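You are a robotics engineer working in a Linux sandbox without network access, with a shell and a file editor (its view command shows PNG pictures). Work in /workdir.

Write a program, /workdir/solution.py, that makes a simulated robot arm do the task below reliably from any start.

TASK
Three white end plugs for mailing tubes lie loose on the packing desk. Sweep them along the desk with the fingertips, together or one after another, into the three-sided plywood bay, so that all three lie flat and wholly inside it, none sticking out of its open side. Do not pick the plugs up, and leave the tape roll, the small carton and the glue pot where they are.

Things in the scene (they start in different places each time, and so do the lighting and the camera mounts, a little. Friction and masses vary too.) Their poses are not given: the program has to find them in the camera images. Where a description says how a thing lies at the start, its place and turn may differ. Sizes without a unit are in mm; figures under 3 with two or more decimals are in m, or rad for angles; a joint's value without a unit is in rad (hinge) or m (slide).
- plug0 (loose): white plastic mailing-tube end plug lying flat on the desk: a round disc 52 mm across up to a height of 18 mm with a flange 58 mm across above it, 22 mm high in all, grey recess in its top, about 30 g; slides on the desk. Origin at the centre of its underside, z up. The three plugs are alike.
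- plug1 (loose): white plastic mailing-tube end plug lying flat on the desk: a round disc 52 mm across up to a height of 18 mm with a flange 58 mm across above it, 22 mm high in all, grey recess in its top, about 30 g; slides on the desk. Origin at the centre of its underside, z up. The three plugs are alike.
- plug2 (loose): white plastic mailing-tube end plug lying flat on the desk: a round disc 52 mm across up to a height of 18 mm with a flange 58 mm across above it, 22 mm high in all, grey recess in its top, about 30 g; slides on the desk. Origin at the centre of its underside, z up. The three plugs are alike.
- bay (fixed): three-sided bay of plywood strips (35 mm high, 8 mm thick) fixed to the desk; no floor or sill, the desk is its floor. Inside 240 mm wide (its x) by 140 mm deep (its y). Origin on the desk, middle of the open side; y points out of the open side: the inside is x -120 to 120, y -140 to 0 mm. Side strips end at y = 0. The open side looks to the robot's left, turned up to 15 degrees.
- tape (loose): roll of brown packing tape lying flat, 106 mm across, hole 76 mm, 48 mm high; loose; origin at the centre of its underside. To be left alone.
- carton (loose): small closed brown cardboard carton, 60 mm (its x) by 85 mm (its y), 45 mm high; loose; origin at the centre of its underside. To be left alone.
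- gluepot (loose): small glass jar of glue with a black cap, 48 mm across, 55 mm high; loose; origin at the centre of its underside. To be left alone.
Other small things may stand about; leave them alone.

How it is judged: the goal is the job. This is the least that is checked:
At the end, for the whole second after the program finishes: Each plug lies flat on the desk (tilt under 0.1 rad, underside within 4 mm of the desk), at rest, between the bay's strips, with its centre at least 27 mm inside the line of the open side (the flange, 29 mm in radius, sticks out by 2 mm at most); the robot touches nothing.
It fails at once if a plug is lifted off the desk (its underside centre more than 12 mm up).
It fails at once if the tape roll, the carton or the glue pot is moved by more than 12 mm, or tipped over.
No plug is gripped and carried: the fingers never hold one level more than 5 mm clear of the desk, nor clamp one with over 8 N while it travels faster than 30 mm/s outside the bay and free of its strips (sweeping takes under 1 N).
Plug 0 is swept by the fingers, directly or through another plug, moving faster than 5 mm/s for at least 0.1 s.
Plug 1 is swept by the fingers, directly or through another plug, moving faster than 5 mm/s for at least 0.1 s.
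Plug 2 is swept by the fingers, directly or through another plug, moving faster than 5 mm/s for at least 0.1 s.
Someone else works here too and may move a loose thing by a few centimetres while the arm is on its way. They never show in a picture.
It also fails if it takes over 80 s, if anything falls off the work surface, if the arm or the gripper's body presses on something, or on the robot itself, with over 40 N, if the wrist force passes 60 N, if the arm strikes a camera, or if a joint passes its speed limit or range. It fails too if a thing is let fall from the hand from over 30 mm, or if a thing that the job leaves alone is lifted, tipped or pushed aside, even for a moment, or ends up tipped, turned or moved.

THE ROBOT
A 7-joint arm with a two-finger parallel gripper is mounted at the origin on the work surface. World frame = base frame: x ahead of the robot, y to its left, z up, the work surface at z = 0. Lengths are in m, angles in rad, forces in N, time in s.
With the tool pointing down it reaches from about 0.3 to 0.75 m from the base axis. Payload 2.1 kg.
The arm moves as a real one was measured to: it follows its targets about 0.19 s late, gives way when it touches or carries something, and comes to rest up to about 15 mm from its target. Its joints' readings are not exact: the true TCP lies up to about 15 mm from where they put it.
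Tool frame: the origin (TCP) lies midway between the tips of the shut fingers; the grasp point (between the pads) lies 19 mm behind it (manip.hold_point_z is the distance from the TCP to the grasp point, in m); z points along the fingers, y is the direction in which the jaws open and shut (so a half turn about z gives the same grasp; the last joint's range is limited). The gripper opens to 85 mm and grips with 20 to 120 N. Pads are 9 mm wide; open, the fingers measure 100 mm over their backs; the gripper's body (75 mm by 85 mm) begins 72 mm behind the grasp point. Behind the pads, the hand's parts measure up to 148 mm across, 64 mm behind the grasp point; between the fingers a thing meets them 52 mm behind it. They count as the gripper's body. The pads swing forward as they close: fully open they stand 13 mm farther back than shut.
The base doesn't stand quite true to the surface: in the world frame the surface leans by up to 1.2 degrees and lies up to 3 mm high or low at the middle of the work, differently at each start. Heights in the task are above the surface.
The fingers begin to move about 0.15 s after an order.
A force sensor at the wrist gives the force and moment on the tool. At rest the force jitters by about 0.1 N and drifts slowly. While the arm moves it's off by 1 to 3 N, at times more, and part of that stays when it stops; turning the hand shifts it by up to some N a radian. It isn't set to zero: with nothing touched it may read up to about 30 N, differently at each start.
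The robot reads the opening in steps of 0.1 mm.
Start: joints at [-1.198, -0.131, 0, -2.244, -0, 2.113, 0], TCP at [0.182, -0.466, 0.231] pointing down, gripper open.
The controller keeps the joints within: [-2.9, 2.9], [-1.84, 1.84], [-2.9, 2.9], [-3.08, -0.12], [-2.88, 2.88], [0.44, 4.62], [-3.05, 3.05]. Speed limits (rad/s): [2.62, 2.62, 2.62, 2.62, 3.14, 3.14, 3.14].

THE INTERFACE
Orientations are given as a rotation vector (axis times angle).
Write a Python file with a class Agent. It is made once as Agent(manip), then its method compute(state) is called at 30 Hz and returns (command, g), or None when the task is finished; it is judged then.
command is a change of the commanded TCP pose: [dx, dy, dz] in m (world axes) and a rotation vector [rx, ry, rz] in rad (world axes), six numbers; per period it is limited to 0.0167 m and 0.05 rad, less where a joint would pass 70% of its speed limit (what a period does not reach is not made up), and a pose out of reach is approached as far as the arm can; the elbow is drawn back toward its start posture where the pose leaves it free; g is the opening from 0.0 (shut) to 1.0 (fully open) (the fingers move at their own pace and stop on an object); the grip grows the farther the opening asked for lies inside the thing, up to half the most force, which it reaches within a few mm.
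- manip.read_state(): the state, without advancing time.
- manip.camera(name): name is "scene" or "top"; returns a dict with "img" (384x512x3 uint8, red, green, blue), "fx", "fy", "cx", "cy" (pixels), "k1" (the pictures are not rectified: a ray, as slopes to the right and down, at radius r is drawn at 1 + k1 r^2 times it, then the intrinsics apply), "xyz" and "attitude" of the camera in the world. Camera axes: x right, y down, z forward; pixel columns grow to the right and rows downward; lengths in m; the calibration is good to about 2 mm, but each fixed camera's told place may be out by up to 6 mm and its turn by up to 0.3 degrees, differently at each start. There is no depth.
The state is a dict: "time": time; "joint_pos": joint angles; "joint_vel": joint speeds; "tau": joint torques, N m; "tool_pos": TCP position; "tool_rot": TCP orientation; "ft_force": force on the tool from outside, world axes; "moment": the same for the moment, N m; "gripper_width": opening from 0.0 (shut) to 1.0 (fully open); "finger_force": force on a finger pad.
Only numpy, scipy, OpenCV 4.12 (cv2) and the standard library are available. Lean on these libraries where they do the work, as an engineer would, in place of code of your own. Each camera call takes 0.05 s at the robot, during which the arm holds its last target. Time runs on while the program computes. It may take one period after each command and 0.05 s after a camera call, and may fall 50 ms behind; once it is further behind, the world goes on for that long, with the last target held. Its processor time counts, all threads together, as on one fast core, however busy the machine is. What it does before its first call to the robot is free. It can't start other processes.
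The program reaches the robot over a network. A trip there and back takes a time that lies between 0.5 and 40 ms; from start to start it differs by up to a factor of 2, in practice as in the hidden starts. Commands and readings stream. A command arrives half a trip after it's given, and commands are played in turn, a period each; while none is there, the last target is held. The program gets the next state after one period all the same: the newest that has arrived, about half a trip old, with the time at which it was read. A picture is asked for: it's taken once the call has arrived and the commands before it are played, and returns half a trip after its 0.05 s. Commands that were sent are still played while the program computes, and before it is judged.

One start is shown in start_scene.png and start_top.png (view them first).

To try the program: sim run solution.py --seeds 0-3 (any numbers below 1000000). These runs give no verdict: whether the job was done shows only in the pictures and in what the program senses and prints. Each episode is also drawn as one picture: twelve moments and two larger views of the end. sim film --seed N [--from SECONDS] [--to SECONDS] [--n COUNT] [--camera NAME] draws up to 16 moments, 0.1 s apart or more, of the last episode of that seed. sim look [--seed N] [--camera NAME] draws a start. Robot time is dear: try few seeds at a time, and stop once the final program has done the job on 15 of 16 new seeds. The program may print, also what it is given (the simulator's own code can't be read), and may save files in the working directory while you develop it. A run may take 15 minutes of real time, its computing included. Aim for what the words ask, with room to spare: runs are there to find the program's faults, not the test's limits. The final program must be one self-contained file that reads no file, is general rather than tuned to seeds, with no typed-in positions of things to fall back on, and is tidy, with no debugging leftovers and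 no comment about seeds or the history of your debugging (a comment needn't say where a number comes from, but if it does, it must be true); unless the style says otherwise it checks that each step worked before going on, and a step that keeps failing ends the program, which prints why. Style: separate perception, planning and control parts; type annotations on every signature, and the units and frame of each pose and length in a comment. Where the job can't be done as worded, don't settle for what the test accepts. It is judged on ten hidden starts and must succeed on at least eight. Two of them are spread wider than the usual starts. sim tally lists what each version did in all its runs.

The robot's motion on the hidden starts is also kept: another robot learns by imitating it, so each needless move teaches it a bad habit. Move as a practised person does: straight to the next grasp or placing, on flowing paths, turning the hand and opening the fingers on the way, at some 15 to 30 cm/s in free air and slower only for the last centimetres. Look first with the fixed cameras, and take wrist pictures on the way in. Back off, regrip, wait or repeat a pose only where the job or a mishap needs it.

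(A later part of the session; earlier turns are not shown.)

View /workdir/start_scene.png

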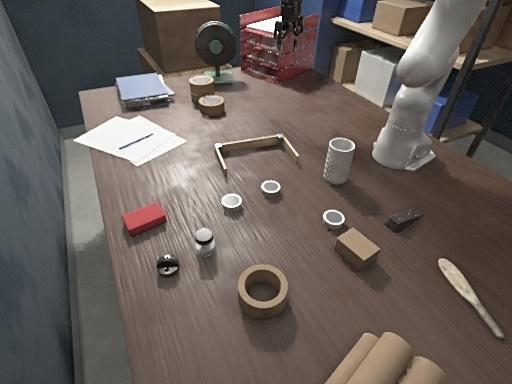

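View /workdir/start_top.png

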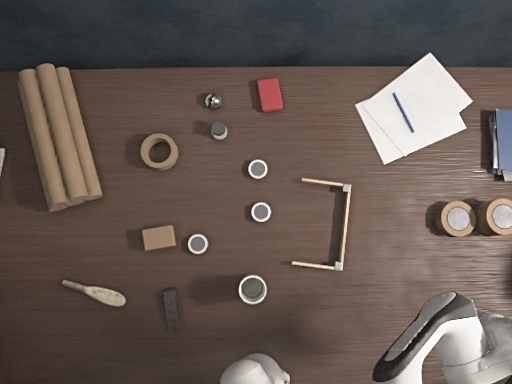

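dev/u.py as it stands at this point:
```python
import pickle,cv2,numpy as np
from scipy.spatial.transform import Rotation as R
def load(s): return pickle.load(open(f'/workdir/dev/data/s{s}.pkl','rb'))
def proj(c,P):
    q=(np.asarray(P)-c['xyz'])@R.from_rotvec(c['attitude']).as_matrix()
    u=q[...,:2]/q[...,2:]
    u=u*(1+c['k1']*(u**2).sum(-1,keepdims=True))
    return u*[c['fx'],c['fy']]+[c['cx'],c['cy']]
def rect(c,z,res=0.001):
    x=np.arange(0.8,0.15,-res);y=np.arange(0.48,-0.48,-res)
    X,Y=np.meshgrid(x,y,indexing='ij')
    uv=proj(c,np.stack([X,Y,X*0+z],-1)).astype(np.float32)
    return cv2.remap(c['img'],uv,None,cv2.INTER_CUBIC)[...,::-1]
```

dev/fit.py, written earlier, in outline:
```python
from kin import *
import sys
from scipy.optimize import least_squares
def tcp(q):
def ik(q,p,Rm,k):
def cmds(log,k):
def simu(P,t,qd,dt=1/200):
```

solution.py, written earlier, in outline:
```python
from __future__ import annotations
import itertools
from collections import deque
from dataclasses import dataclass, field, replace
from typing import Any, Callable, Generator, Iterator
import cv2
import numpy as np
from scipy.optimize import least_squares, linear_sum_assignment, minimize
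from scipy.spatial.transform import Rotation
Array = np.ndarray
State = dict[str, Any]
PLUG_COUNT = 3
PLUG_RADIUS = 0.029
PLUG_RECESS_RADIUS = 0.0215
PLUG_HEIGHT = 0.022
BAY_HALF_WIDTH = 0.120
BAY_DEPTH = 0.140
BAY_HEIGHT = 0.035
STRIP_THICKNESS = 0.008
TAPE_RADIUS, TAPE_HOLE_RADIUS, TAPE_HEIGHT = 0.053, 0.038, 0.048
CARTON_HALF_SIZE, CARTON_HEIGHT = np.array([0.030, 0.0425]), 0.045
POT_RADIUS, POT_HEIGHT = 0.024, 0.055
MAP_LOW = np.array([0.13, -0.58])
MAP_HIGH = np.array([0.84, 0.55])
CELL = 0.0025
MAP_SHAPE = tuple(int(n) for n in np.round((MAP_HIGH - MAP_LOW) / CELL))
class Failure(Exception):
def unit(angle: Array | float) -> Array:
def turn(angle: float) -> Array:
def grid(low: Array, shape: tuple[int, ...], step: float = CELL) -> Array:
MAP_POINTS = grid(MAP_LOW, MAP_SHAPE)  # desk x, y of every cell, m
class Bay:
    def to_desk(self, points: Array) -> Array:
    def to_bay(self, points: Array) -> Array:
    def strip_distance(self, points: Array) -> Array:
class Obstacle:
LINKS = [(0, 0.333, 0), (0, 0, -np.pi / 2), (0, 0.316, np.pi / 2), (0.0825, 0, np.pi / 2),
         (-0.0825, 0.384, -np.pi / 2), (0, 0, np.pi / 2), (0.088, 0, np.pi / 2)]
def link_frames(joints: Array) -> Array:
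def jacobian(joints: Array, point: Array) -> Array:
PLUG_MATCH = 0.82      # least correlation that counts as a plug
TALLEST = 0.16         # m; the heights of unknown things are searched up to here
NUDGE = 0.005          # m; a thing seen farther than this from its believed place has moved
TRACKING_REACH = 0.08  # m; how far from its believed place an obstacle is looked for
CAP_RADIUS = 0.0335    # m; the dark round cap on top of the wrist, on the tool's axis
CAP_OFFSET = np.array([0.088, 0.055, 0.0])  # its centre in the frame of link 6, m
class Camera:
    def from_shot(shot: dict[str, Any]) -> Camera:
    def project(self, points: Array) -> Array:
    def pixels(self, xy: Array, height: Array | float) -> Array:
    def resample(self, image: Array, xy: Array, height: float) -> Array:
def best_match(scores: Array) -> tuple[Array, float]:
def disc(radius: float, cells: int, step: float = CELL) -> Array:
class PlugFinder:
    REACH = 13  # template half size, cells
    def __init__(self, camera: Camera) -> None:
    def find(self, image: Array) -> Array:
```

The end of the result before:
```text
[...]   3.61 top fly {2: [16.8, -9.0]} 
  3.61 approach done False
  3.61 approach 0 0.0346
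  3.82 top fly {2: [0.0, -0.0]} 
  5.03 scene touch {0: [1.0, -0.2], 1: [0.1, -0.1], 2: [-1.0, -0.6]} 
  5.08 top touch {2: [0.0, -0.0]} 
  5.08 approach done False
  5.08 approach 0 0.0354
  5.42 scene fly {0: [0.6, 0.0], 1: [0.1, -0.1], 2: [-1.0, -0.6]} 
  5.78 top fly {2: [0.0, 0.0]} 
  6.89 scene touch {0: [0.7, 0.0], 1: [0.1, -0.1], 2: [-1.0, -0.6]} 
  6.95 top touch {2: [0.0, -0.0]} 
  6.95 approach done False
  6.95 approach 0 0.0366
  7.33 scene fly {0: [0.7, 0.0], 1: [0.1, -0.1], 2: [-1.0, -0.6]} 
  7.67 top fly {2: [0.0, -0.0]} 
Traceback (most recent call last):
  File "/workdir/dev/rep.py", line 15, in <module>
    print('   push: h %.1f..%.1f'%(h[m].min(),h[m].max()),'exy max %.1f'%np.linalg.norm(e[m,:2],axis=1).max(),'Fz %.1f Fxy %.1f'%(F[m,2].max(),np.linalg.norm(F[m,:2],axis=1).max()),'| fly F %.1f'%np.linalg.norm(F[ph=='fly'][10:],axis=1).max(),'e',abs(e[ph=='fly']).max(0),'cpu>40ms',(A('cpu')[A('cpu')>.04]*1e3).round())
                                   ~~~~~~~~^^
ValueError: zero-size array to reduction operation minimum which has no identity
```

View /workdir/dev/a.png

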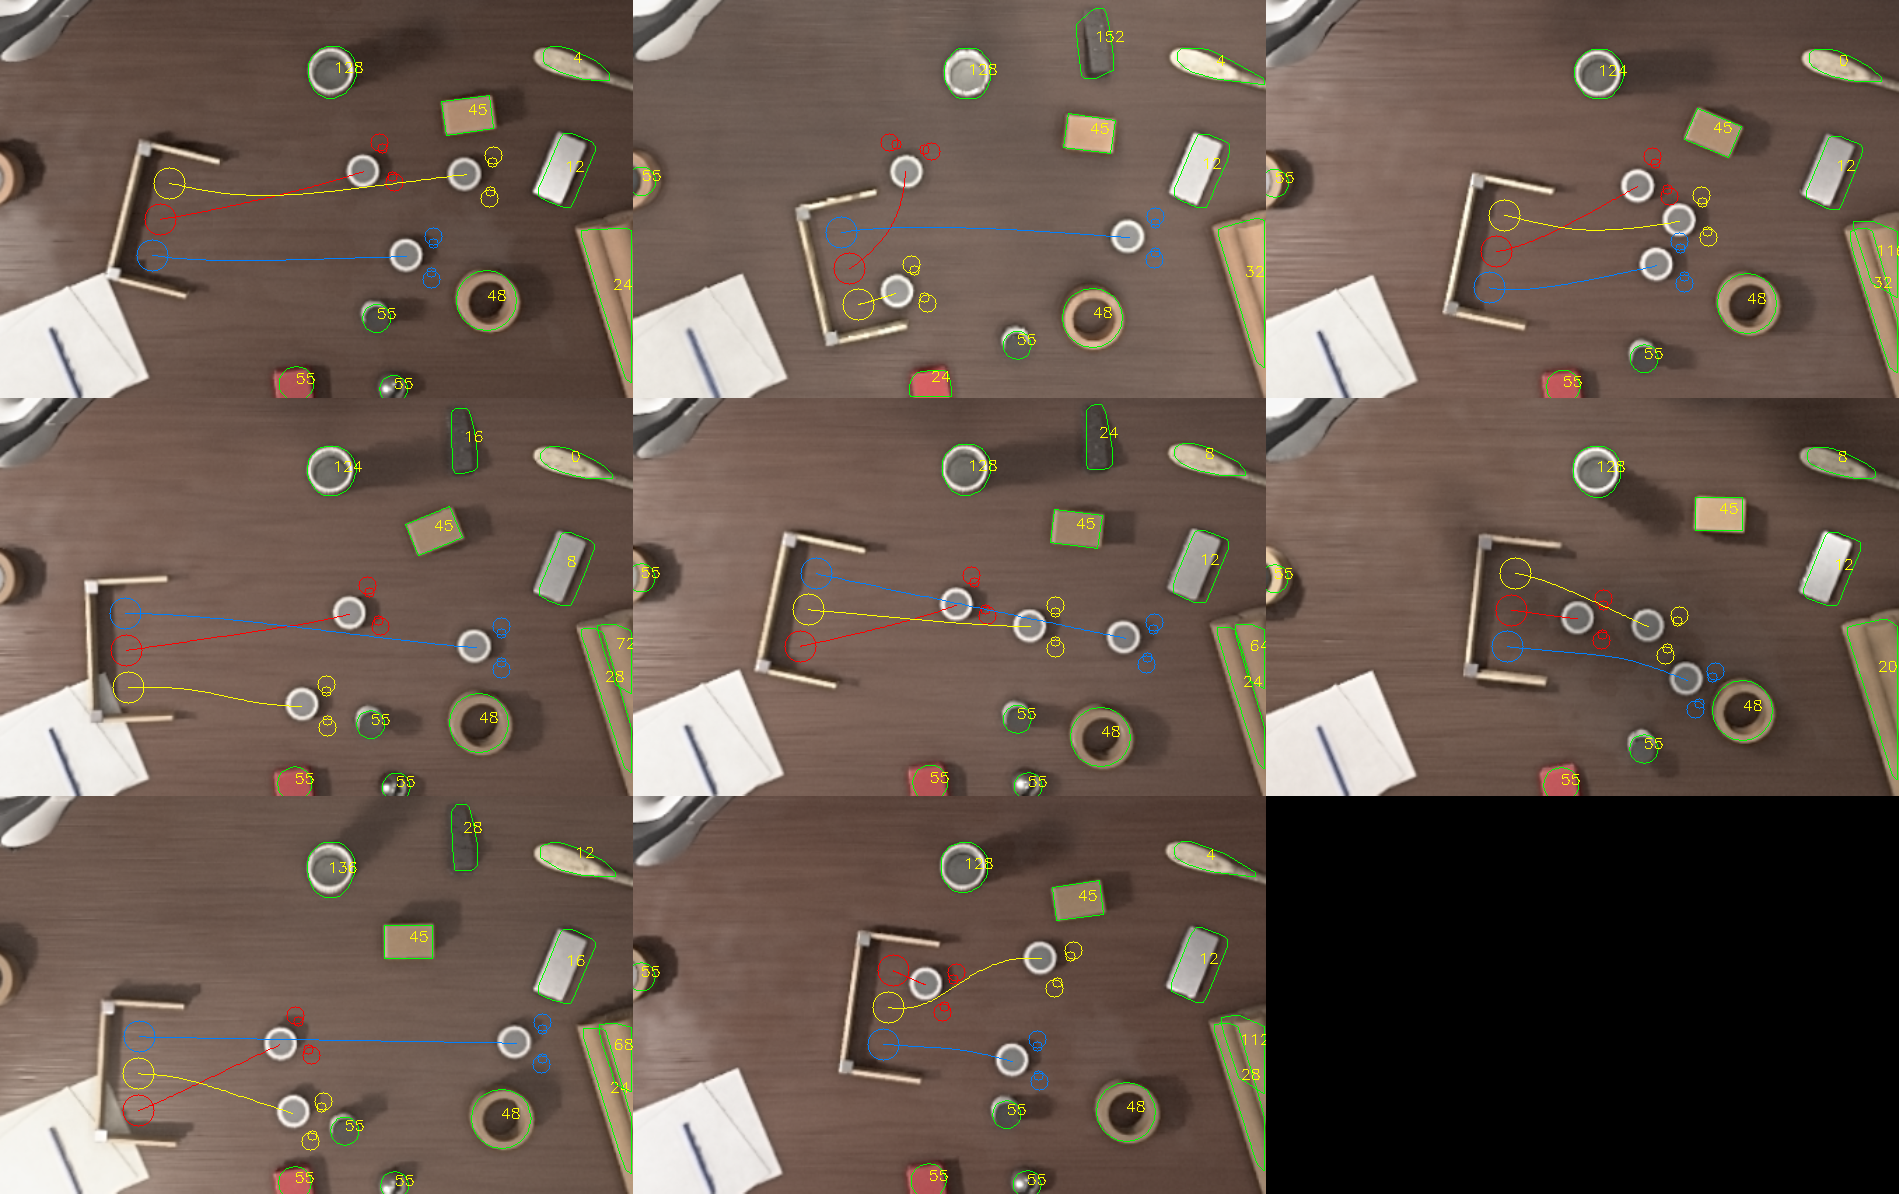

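```bash
cd /workdir/dev; cat > cap.py <<'E'
from u import *
import sys; sys.path.insert(0,'/workdir')
from solution import *
np.set_printoptions(precision=1,suppress=True,linewidth=200)
for s in sys.argv[1:]:
    d=pickle.load(open(f'data/run{s}.pkl','rb'));L=d['log'];print('seed',s)
    for p in d['pics'][2:]:
        if p['name']!='top':continue
        c=Camera.from_shot(p['shot']);b,a=[(link_frames(p[k]['joint_pos'])[5]@[*CAP_OFFSET,1])[:3] for k in('before','after')]
        px=find_cap(c,p['shot']['img'],a)
        if px is None: print('none',a);continue
        sl=(c.project(a+1e-3*np.eye(3))-c.project(a)).T
        print('%.3f %.3f'%(p['before']['time'],p['after']['time']-p['before']['time']),a*1e3,'moved',(a-b)*1e3,'res',np.linalg.solve(sl[:,:2],px-c.project(a)))
E
python3 cap.py 2 3; python3 rep.py -v 3;  python3 - <<'E'
from u import *
np.set_printoptions(precision=1,suppress=True,linewidth=200)
L=pickle.load(open('data/run2.pkl','rb'))['log']
for l in L:
    if 2.6<l['time']<4.6:print('%.2f'%l['time'],l['ph'],l['tool_pos']*1e3,l['cmd']*1e3,l['off']*1e3,l['F'])
E
```

View /workdir/dev/a.png

```text
seed 2
1.317 0.050 [ 244.1 -354.4  583. ] moved [ 4.8 14.3 -0.1] res [ -0.5 -21.1]
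2.100 0.050 [ 311.5 -144.8  553.3] moved [ 4.7 12.7 -2.4] res [ -0.7 -15.4]
2.750 0.058 [371.5  -0.9 506.2] moved [ 7.  14.4 -3.4] res [ -2.3 -13.7]
3.558 0.050 [438.3 126.7 407.9] moved [ 2.7  4.3 -8.4] res [3.3 0.8]
3.758 0.058 [447.8 133.7 378.9] moved [ 2.3  0.3 -5.8] res [4.  4.8]
5.033 0.050 [453.  136.7 421.6] moved [-0.8  1.3  3.2] res [6.5 2.5]
5.725 0.050 [444.8 122.4 391. ] moved [-1.4 -2.4 -8. ] res [8.3 7.7]
6.892 0.058 [437.9 123.2 425.3] moved [-0.4  0.4  2.4] res [5.7 3.5]
7.625 0.050 [435.1 117.6 387.6] moved [-0.  -1.1 -8.6] res [6.2 6.1]
seed 3
none [ 0.2 -0.4  0.6]
2.025 0.050 [ 335.7 -186.9  556.3] moved [ 6.5 12.4 -2.5] res [ -5.8 -18.2]
2.675 0.050 [413.1 -37.5 511.2] moved [ 7.2 11.8 -2.8] res [ -5.9 -14.1]
3.708 0.050 [500.6  84.8 405.9] moved [ 2.2  3.3 -5.8] res [ 0.4 -2.6]
5.942 0.050 [535.5 -59.5 365.8] moved [ 1.  -7.9  0.8] res [1.3 6.6]
9.808 0.058 [ 577.4 -308.4  378.5] moved [2.3 3.6 4.6] res [ 1.5 -7. ]
10.467 0.050 [ 621.9 -156.4  402.6] moved [ 3.3 13.7  1.7] res [  1.1 -16.2]
11.267 0.050 [668.8   4.  402.6] moved [ 3.2  5.6 -2.8] res [ 2.6 -6.2]
11.608 0.058 [678.7   3.8 371.6] moved [ 0.5 -2.2 -5. ] res [5.7 1.2]
13.317 0.050 [ 648.2 -146.3  359.5] moved [-1.8 -8.1  0.1] res [6.5 5.7]
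16.617 0.058 [ 643.  -200.9  391.6] moved [-1.9 20.5  1.2] res [  6.  -24.3]
17.408 0.050 [604.3  -0.5 403. ] moved [-2.1 14.8  0.7] res [  5.6 -15.5]
17.542 0.050 [599.   32.8 404.7] moved [-1.8 10.4  0.6] res [  5.1 -10.5]
18.192 0.050 [577.5 153.  407. ] moved [-2.8 14.4  0.4] res [  5.5 -13.5]
18.367 0.050 [570.8 193.6 405.3] moved [-1.2  8.3 -0.9] res [ 3.6 -6.5]
19.175 0.050 [562.2 333.8 399.6] moved [-0.7  7.3 -2.2] res [ 3.7 -3.2]
20.875 0.050 [540.6 182.4 359.3] moved [-1.1 -8.2  0.3] res [2.5 9.1]
22.583 0.050 [514.8 -69.8 360.6] moved [-1. -8.  0.] res [2.9 6.1]
27.450 0.050 [ 496.4 -191.3  456.1] moved [-0.9 -0.3 -0.9] res [ 4.5 -3.4]
28.717 0.058 [497.4 -73.  455.1] moved [-1.2 -1.1  0.7] res [ 3.3 -0.5]
== seed 3 T 28.7 final [[66.0, -59.0], [4.0, -63.0], [-70.0, -64.0]] tilt [0.2 0.2] off [ 4.8 -4.8 -0.8] pics 34
  0.00 approach 1 0.046
  1.29 top fly {0: [-0.0, 0.0], 1: [0.0, 0.0], 2: [0.0, 0.0]} 
  2.08 top fly {0: [0.0, 0.0], 1: [-0.0, 0.0], 2: [0.0, 0.0]} 
  2.73 top fly {0: [-0.0, 0.0], 1: [0.0, 0.0], 2: [0.0, 0.0]} 
  3.17 scene fly {1: [0.7, 0.3], 2: [-13.1, 21.3]} 
  3.17 approach done False
  3.17 approach 1 0.046
  3.41 scene fly {1: [0.7, 0.3], 2: [0.1, -0.0]} 
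  3.76 top fly {0: [0.0, -0.0], 2: [0.6, 0.1]} 
  4.33 approach done True
  4.33 push [503.8  87.    7.  -76. ] [ 576.4 -329.1    7.   -81.6]
  5.14 scene push {2: [0.2, 0.1]} 
  5.99 top push {0: [-0.1, -0.0], 2: [0.6, 0.4]} 
  6.84 scene push {2: [-0.0, 0.3]} 
  7.84 push done True
  9.28 probe 0.0009
  9.47 approach 0 0.0265
  9.87 top fly {0: [0.1, 0.0], 2: [0.5, 0.5]} 
  10.52 top fly {1: [3.3, 12.3], 2: [0.3, 0.1]} 
  10.97 scene fly {2: [-0.1, 0.0]} 
  11.32 top fly {1: [-0.0, 0.1], 2: [0.3, 0.1]} [(array([578., 519.]), array([27.5, 80. ]))]
  11.32 approach done False
  11.32 approach 0 0.0253
  11.67 top fly {1: [0.0, -0.0], 2: [0.3, 0.1]} 
  11.70 approach done True
  11.70 push [ 690.     1.8    7.  -102.6] [ 649.2 -326.8    7.   -97. ]
  12.52 scene push {2: [-0.0, -0.0]} 
  13.37 top push {1: [0.0, -0.1], 2: [0.2, 0.2]} [(array([605., 599.]), array([ 76. , -47.7]))]
  14.22 scene push {2: [-0.2, 0.2]} [(array([681., 551.]), array([-80., -24.]))]
  14.65 push done True
  15.72 probe 0.0047
  15.88 approach 2 0.0289
  16.68 top fly {1: [-0.2, -0.1], 2: [0.2, 0.3]} 
  17.46 top fly {0: [-0.2, 15.7], 1: [-0.0, 0.2], 2: [0.1, 0.1]} 
  17.46 approach done False
  17.46 approach 2 0.0289
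  17.59 top fly {0: [-0.0, 0.0], 1: [-0.0, -0.0], 2: [0.1, 0.2]} 
  18.24 top fly {0: [0.0, -0.0], 1: [0.0, -0.0]} [(array([601., 527.]), array([80., 25.]))]
  18.24 approach done False
  18.24 approach 2 0.0289
  18.42 top fly {0: [-0.0, 0.0], 1: [0.0, 0.0]} 
  18.88 scene fly {2: [0.0, -0.0]} 
  19.23 top fly {0: [0.0, -0.0], 1: [-0.0, -0.0]} 
  19.26 approach done True
  19.26 push [567.7 335.6   7.  -97.4] [ 513.2 -331.     7.   -87.8]
  20.07 scene push {} 
  20.93 top push {0: [-0.0, 0.0], 1: [-0.0, 0.0]} 
  21.78 scene push {} 
  22.63 top push {0: [0.0, -0.0], 1: [0.0, -0.0]} 
  23.48 scene push {} [(array([681., 552.]), array([-80., -25.]))]
  24.42 push done True
  25.88 probe -0.0005
  27.50 top out {0: [0.0, 0.0]} 
  27.55 scene out {} 
  28.77 top out {0: [-0.0, -0.0], 1: [0.0, 0.0], 2: [-4.4, 10.9]} 
   push: h 1.0..14.3 exy max 19.8 Fz 11.2 Fxy 10.0 | fly F 4.8 e [16.9 20.5 17.5] cpu>40ms [415. 169. 109.  63.  73.  42.  81.]
2.62 fly [350.  -53.2 167.3] [392.7   6.6 149.7] [ -0.4 -11.4   6.8] [-0.6  0.5  0.5]
2.65 fly [353.7 -45.7 164. ] [398.   15.  147.4] [ -0.4 -11.4   6.8] [-0.4  0.4 -0.8]
2.68 fly [357.7 -38.1 161. ] [402.9  23.4 144.6] [ -0.3 -11.4   6.8] [-0.9  0.2 -1.7]
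2.72 fly [362.2 -30.4 158.4] [407.5  31.7 141.4] [ -0.3 -11.4   6.9] [-1.2  0.5 -2.5]
2.75 fly [367.2 -22.4 156.3] [411.5  40.3 137.7] [ -2.1 -10.7   7. ] [-0.3  1.2 -3. ]
2.84 fly [381.7   0.9 151. ] [415.3  48.1 133.6] [ -2.1 -10.6   7.1] [ 0.3  1.1 -2.4]
2.88 fly [386.2   9.2 149.2] [418.8  55.  129.3] [ -2.1 -10.6   7.2] [ 0.6  1.7 -1.5]
2.91 fly [390.   16.7 147.3] [422.   61.  124.7] [ -2.1 -10.6   7.2] [ 0.3  2.2 -1.2]
2.94 fly [393.4  23.4 145.4] [425.1  67.1 119.7] [ -2.1 -10.6   7.3] [ 0.3  1.6 -0.7]
2.98 fly [396.9  29.6 143.4] [428.2  73.3 114.5] [ -2.1 -10.5   7.3] [ 0.7 -0.1  0.5]
3.01 fly [400.2  35.2 141. ] [431.3  79.1 108.9] [ -2.  -10.5   7.3] [ 0.4 -1.   1.1]
3.04 fly [403.3  40.3 138.4] [434.3  84.6 103. ] [ -2.  -10.5   7.3] [ 0.8 -1.4  1.8]
3.08 fly [406.5  45.2 135.3] [437.4  90.1  96.8] [ -2.  -10.5   7.4] [ 0.8 -1.5  1.6]
3.11 fly [409.5  50.2 131.9] [440.2  95.9  90.3] [ -2.  -10.5   7.4] [ 0.5 -0.7  1.2]
3.14 fly [412.5  55.2 128. ] [443.  101.9  83.7] [ -2.  -10.4   7.4] [ 0.6 -1.2  1.7]
3.17 fly [415.5  60.3 123.7] [445.5 107.9  76.8] [ -2.  -10.4   7.4] [ 0.5 -1.9  1.8]
3.21 fly [418.5  65.5 119. ] [447.8 114.3  69.9] [ -1.9 -10.4   7.4] [ 0.3 -1.7  1.4]
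3.29 fly [425.7  78.7 106. ] [449.9 119.8  63.2] [ -1.9 -10.3   7.5] [ 0.5 -1.8  0.1]
3.33 fly [428.1  84.2 100.4] [451.6 124.7  56.6] [ -1.9 -10.3   7.5] [ 1.1 -1.3 -0.5]
3.36 fly [429.9  89.5  94.9] [453.1 129.1  50.2] [ -1.8 -10.3   7.5] [ 0.5 -0.4 -0.1]
3.39 fly [431.8  94.3  89.6] [454.4 132.9  44.1] [ -1.8 -10.3   7.5] [-0.2  0.1  0.5]
3.42 fly [433.9  99.   84.4] [455.4 136.2  38.3] [ -1.8 -10.3   7.5] [-0.5  0.3  0.4]
3.46 fly [436.  103.5  79.1] [456.2 139.   32.8] [ -1.8 -10.3   7.6] [-0.6  0.9  0.1]
3.49 fly [438.  108.1  73.8] [456.7 141.4  27.6] [ -1.7 -10.2   7.6] [-0.7  1.1 -0.2]
3.52 fly [440.  112.6  68.4] [457.1 143.2  22.7] [ -1.7 -10.2   7.6] [-0.   1.3  0.1]
3.56 fly [441.8 116.9  62.9] [456.8 143.9  16.5] [-0.1 -4.  17.1] [ 1.3  1.5 -0.1]
3.76 fly [445.9 136.5  31.2] [456.2 143.   10.5] [ 1.   0.2 23.1] [ 0.6  1.6 -1. ]
3.85 touch [446.2 139.6  23. ] [456.  141.8   5.7] [ 1.1  0.3 23.1] [-0.3  1.2 -0.3]
3.88 touch [446.6 139.9  20.9] [455.8 140.6   1.5] [ 1.1  0.3 23.1] [-0.2  0.8  0.2]
3.92 touch [447.  140.   19.1] [455.6 139.4  -2. ] [ 1.2  0.3 23.1] [ 0.   1.  -0.2]
3.95 touch [447.5 139.7  17.3] [455.3 138.3  -5. ] [ 1.2  0.3 23.1] [0.6 0.9 0.1]
3.98 touch [448.1 139.1  15.4] [455.  137.2  -7.6] [ 1.2  0.3 23.1] [1.2 0.8 0.1]
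4.02 touch [448.5 138.2  13.1] [454.6 136.3  -9.8] [ 1.2  0.3 23.1] [ 1.1  0.5 -0.5]
4.05 touch [448.8 137.2  10.5] [454.1 135.3 -11.6] [ 1.3  0.3 23.1] [ 1.5 -0.6 -0.9]
4.08 touch [448.9 136.1   7.8] [453.6 134.4 -13.2] [ 1.3  0.4 23. ] [ 1.6 -1.5 -0.8]
4.12 touch [448.8 135.    4.8] [453.1 133.6 -14.6] [ 1.4  0.4 23. ] [ 0.4 -1.6 -0.1]
4.15 touch [448.6 134.1   1.8] [450.  136.5  -5.5] [ 1.4  0.4 23. ] [-3.2 -0.2 10.6]
4.18 touch [449.5 134.3   1.5] [449.8 136.3  -4.6] [ 1.4  0.4 23. ] [-13.3   0.1  28.5]
4.22 touch [448.8 134.2   2. ] [449.5 135.7  -2.8] [ 1.4  0.4 23. ] [-12.5  -1.1  21.6]
4.25 touch [448.7 134.3   1.9] [448.6 134.8  -1. ] [ 1.4  0.4 23. ] [-3.8 -1.8 10.2]
4.28 touch [448.8 134.3   2. ] [447.5 134.1   1.3] [ 1.4  0.4 23. ] [-3.6 -2.1 12.2]
4.32 touch [448.8 134.3   2. ] [446.3 133.6   4.2] [ 1.4  0.4 23. ] [-3.9 -1.9 10.5]
4.35 touch [448.8 134.2   2. ] [445.1 133.2   8. ] [ 1.4  0.4 23. ] [-3.5 -1.4  9.1]
4.38 touch [448.6 134.2   2.1] [444.3 132.9  12.6] [ 1.4  0.4 23. ] [-2.4 -1.   7.2]
4.42 touch [448.6 134.2   2.2] [443.7 132.7  17.9] [ 1.4  0.4 23. ] [-0.7 -1.   4.5]
4.45 touch [448.4 134.3   2.3] [443.3 132.6  23.6] [ 1.4  0.4 23. ] [ 0.6 -0.5  1.8]
4.48 touch [447.9 134.3   2.4] [443.1 132.5  29.7] [ 1.4  0.4 23. ] [ 0.6 -0.1  0.6]
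4.52 touch [446.9 134.2   2.7] [443.1 132.5  35.9] [ 1.4  0.4 23. ] [-0.3 -0.2  0.3]
4.55 touch [445.7 134.    3.4] [443.2 132.6  42.2] [ 1.4  0.4 23. ] [-0.4 -0.3 -0.7]
4.58 touch [444.7 133.7   4.7] [443.4 132.7  48.3] [ 1.4  0.4 23. ] [-0.2 -0.4 -1.4]
```

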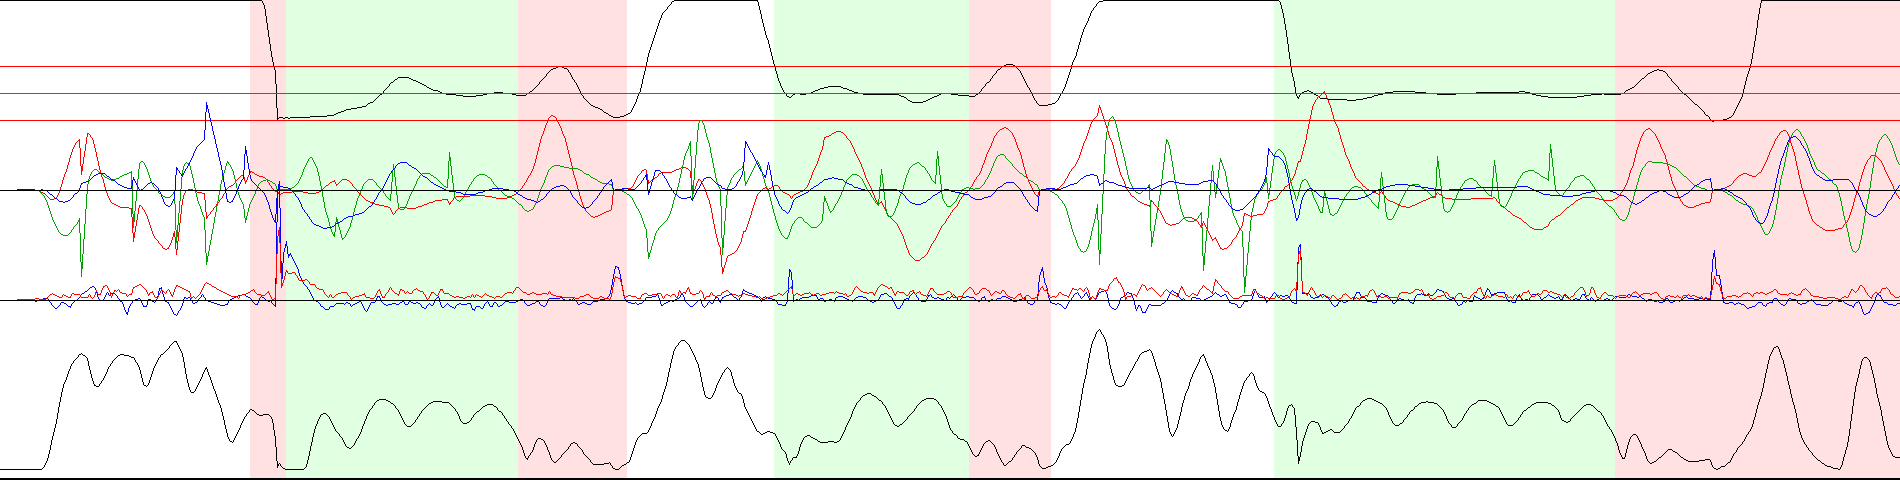

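```bash
cd /workdir/dev; cat > t9.py <<'E'
from fit import *
np.set_printoptions(precision=1,suppress=True,linewidth=220)
L=pickle.load(open('data/run3.pkl','rb'))['log']
for i,l in enumerate(L):
    if 18.9<l['time']<21.3 and i%2:
        p=L[i-1];J=jac(l['joint_pos'],l['tool_pos']);e=np.r_[p['cmd']-l['tool_pos'],(R.from_rotvec(p['cmdr'])*R.from_rotvec(l['tool_rot']).inv()).as_rotvec()]
        print('%.2f'%l['time'],'e',(l['tool_pos']-l['exp'][:3])*1e3,'lead',(l['cmd']-l['goal'][:3])*1e3,'trim',l['trim']*1e3,'v',l['joint_vel']*100,'dq',(np.linalg.pinv(J)@e-.185*l['joint_vel'])*1e3)
E
python3 t9.py
```

```text
18.91 e [-5.2 -4.9 -2.2] lead [ 3.9  4.3 -2.3] trim [  9.3   0.1   2.7  -3.1  -3.4 -19.4] v [ 36.8  20.2   2.5  38.   -2.3 -16.8  36.8] dq [ -8.7  19.   -6.2  24.6 -20.2 -13.9  12.8]
18.98 e [-5.  -1.6 -1.2] lead [ 4.9  4.7 -2. ] trim [ 10.2   0.5   3.   -3.   -4.2 -19.6] v [ 32.5  17.7   1.   31.8  -2.2 -13.1  31.5] dq [ -1.1  30.   -5.3  40.3 -20.9 -18.5  22.7]
19.04 e [-5.  -0.3 -0.1] lead [10.8  7.7 -0.2] trim [ 11.    0.6   3.   -2.9  -5.  -19.8] v [ 29.8  18.5  -0.2  31.5  -2.4 -12.6  30.2] dq [ -0.1  36.9  -5.4  40.6 -20.7   3.   19.7]
19.11 e [-4.5  1.1  1.9] lead [13.8  8.4  0.2] trim [ 11.8   0.5   2.8  -2.7  -5.7 -20. ] v [27.4 20.9 -0.1 30.8 -2.9 -1.8 28.3] dq [ -4.5  40.7  -9.   34.1 -19.7  11.1  11.8]
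19.18 e [-2.3 -1.8  8.4] lead [15.1  7.  -0.8] trim [ 12.3  -0.2   2.   -2.8  -6.  -20.1] v [23.4 24.2  0.1 29.8 -3.5  0.2 24.6] dq [ -9.   39.5 -14.2  21.9 -18.2  26.9   4.4]
19.29 e [-1.6  7.7  6.7] lead [14.2  3.9 -3.9] trim [ 12.6  -1.4   0.9  -2.9  -6.2 -20.2] v [11.3 26.3 -1.2 19.4 -2.4  6.5 12.3] dq [ -5.6  21.3 -16.5   8.8 -17.2  30.3   4.8]
19.36 e [-0.6  7.9  6.4] lead [11.4 -0.8 -8.4] trim [ 12.7  -2.8  -0.2  -3.   -6.4 -20.3] v [ 5.7 24.4 -4.  10.9 -1.3 13.5  5.5] dq [ -1.4  19.5 -13.2   3.8 -18.9  26.9  10.2]
19.43 e [0.6 6.3 4.7] lead [ 11.8  -6.3 -10. ] trim [ 12.7  -3.9  -1.   -3.1  -6.6 -20.2] v [ 1.5 23.5 -6.7  2.2  0.1 17.8 -0.2] dq [ -1.4  10.3  -8.3   1.1 -20.3  21.3   8.9]
19.49 e [1.4 3.  0.9] lead [16.  -8.1 -2.2] trim [ 12.5  -4.5  -1.4  -3.1  -6.9 -19.9] v [ 0.1 24.3 -9.7  0.  -0.8 16.3 -0.1] dq [ -8.7 -18.8  -0.2 -10.4 -16.4  23.4  -7.5]
19.56 e [ 2.9 -0.6 -4. ] lead [17.5 -8.4  2. ] trim [ 12.1  -4.6  -0.9  -2.7  -7.5 -19.3] v [  0.   21.8 -12.7  -0.8  -1.3  18.9  -0.1] dq [-16.6 -47.2  11.  -26.3 -10.1  16.2 -19.6]
19.62 e [ 5.8 -1.  -5.5] lead [17.4 -8.2  4.5] trim [ 11.2  -4.3   0.1  -2.2  -8.  -18.3] v [ -5.6  -9.8   8.8  -5.8   4.1 -11.3  -2.8] dq [-11.4 -12.  -25.3 -34.7 -16.9  67.5 -22.3]
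19.69 e [ 7.4  1.9 -1.5] lead [16.6 -8.5  5.6] trim [ 10.1  -4.5   0.5  -1.9  -8.2 -17.2] v [-1.3 -5.  -8.5 -5.6  0.6 11.  -2.8] dq [-25.7 -29.4   8.2 -50.8  -7.5  31.2 -29.5]
19.76 e [11.7  1.8  0.2] lead [14.8 -8.8  5.9] trim [  8.4  -4.9   0.5  -1.6  -8.  -15.9] v [-7.6 -4.  -8.4 -9.2 -0.1 12.2 -9.7] dq [-17.  -41.1  12.3 -61.   -1.7  30.8 -20.8]
19.82 e [15.6 -0.1  0.3] lead [12.3 -8.9  6. ] trim [  5.9  -4.9   0.4  -1.3  -7.5 -14.4] v [-12.3  -5.9  -6.  -15.4  -0.   12.9 -13. ] dq [ -8.  -47.3  11.9 -64.6   1.6  31.5 -15.1]
19.89 e [18.  -2.5 -0.4] lead [ 9.3 -8.7  6. ] trim [  3.   -4.6   0.5  -1.   -6.8 -12.8] v [-13.9  -8.9  -3.4 -21.2   1.   13.9 -13.9] dq [ -3.4 -50.6  10.6 -66.5   2.2  31.4 -12. ]
19.96 e [19.  -4.4 -1.3] lead [ 6.1 -8.   6.2] trim [ -0.1  -4.    0.7  -0.6  -6.  -11.1] v [-13.  -12.4  -1.9 -26.7   0.3  15.5 -13. ] dq [ -3.9 -51.8  10.6 -66.6   5.8  29.8 -12.2]
20.02 e [19.6 -0.1 -1.5] lead [ 2.9 -7.3  6.4] trim [-3.2 -3.2  0.9 -0.3 -5.  -9.5] v [-10.  -16.1  -1.2 -30.1   0.4  12.9 -10.4] dq [-10.1 -50.8  11.  -68.8   7.9  34.2 -17. ]
20.14 e [15.3 -5.1 -1.7] lead [ 0.2 -6.6  6.7] trim [-5.9 -2.4  1.2  0.1 -4.1 -8. ] v [ -7.9 -18.3  -1.  -32.7   0.2  11.5  -7.9] dq [-12.8 -40.7  12.6 -51.1  11.4  30.7 -20.2]
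20.21 e [12.6 -4.4 -1.8] lead [-2.1 -5.8  6.9] trim [-8.1 -1.6  1.5  0.7 -3.3 -6.5] v [ -6.4 -17.7  -1.3 -31.2  -0.1  11.2  -7.9] dq [-21.1 -45.4  14.1 -59.6  15.   34.7 -26.7]
20.27 e [10.  -3.  -1.8] lead [-4.  -5.3  7.2] trim [-9.9 -1.   1.8  1.2 -2.5 -5. ] v [ -7.  -18.6  -1.6 -33.    1.8  12.9 -10.2] dq [-26.9 -47.1  15.3 -61.4  14.9  34.2 -30.2]
20.34 e [ 7.4 -1.3 -1.9] lead [-5.3 -5.1  7.4] trim [-11.2  -0.7   2.1   1.8  -1.8  -3.7] v [ -9.3 -19.8  -2.2 -35.1   4.6  14.  -15. ] dq [-29.3 -47.5  16.3 -60.8  12.3  33.7 -29.4]
20.41 e [ 5.   0.1 -1.9] lead [-6.3 -5.1  7.7] trim [-12.2  -0.7   2.4   2.4  -1.2  -2.4] v [-12.3 -21.1  -3.1 -37.    6.3  14.6 -19.9] dq [-28.9 -46.3  17.4 -58.3  10.6  33.3 -27.3]
20.48 e [ 3.1  0.8 -1.9] lead [-7.  -5.3  8. ] trim [-12.8  -0.8   2.7   3.   -0.7  -1.1] v [-15.7 -21.8  -3.7 -37.5   7.2  14.6 -24.1] dq [-26.3 -44.9  17.8 -55.8   9.9  32.6 -25.1]
20.54 e [ 1.8  0.6 -1.7] lead [-7.4 -5.5  8.2] trim [-13.1  -0.9   3.    3.5  -0.3   0.2] v [-18.8 -21.9  -4.2 -37.4   7.4  14.5 -27.6] dq [-22.2 -43.1  18.1 -52.5  10.1  31.4 -22.5]
20.61 e [ 0.8 -0.2 -1.4] lead [-7.7 -5.6  8.4] trim [-13.3  -0.9   3.3   4.   -0.    1.5] v [-21.1 -21.8  -4.4 -36.5   7.1  13.8 -30. ] dq [-18.3 -40.8  18.  -49.3  10.7  31.1 -20.1]
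20.68 e [ 0.2 -1.3 -1. ] lead [-7.8 -5.6  8.6] trim [-13.3  -0.8   3.5   4.4   0.2   2.8] v [-22.4 -21.2  -4.5 -34.8   6.8  13.3 -31.4] dq [-15.2 -38.8  18.1 -47.   11.3  30.  -18.5]
20.74 e [-0.2 -2.4 -0.6] lead [-7.9 -5.3  8.6] trim [-13.3  -0.4   3.6   4.8   0.4   4.1] v [-22.5 -20.4  -4.6 -33.    6.4  12.2 -32.3] dq [-13.7 -36.7  18.  -44.7  11.9  30.1 -17.2]
20.81 e [-0.6 -3.4 -0.2] lead [-7.9 -4.9  8.6] trim [-13.2   0.1   3.6   5.1   0.5   5.4] v [-22.1 -19.   -4.6 -31.    6.1  11.7 -31.9] dq [-13.1 -35.7  18.  -42.7  12.4  29.4 -17.9]
20.88 e [-0.2  3.5  0.2] lead [-7.9 -4.3  8.5] trim [-13.    0.8   3.6   5.4   0.6   6.6] v [-21.5 -17.8  -4.5 -29.1   5.5  10.9 -32. ] dq [-13.2 -34.4  17.6 -40.9  13.4  29.2 -17.9]
20.99 e [-2.1 -5.8  0.7] lead [-7.7 -3.5  8.4] trim [-12.7   1.7   3.5   5.7   0.6   7.8] v [-19.  -14.6  -3.7 -23.6   4.3   8.5 -26.2] dq [ -6.6 -28.4  16.9 -31.7  14.2  26.3 -15.4]
21.06 e [-2.5 -5.5  1. ] lead [-7.4 -2.6  8.2] trim [-12.3   2.7   3.3   5.9   0.6   9. ] v [-15.5 -12.3  -2.8 -20.    3.1   8.1 -23.1] dq [-15.5 -30.9  14.8 -36.7  16.9  27.1 -25.7]
21.12 e [-2.9 -3.8  1.2] lead [-7.  -1.9  8. ] trim [-11.8   3.4   3.1   6.2   0.6  10.1] v [-14.5 -11.1  -3.4 -19.1   4.4   7.7 -24.3] dq [-21.1 -31.9  14.9 -37.2  15.3  27.7 -29.1]
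21.19 e [-3.3 -1.8  1.2] lead [-6.6 -1.6  7.8] trim [-11.3   3.8   2.9   6.4   0.6  11.1] v [-15.3 -10.6  -4.1 -18.4   4.7   7.9 -26.6] dq [-23.5 -31.9  14.9 -37.3  15.5  27.1 -30.2]
21.26 e [-3.4 -0.1  1. ] lead [-6.1 -1.5  7.6] trim [-10.7   3.9   2.8   6.5   0.6  12. ] v [-17.9 -10.3  -4.7 -18.1   4.8   7.7 -29.1] dq [-21.9 -31.6  14.9 -36.4  16.   26.9 -30.2]
```

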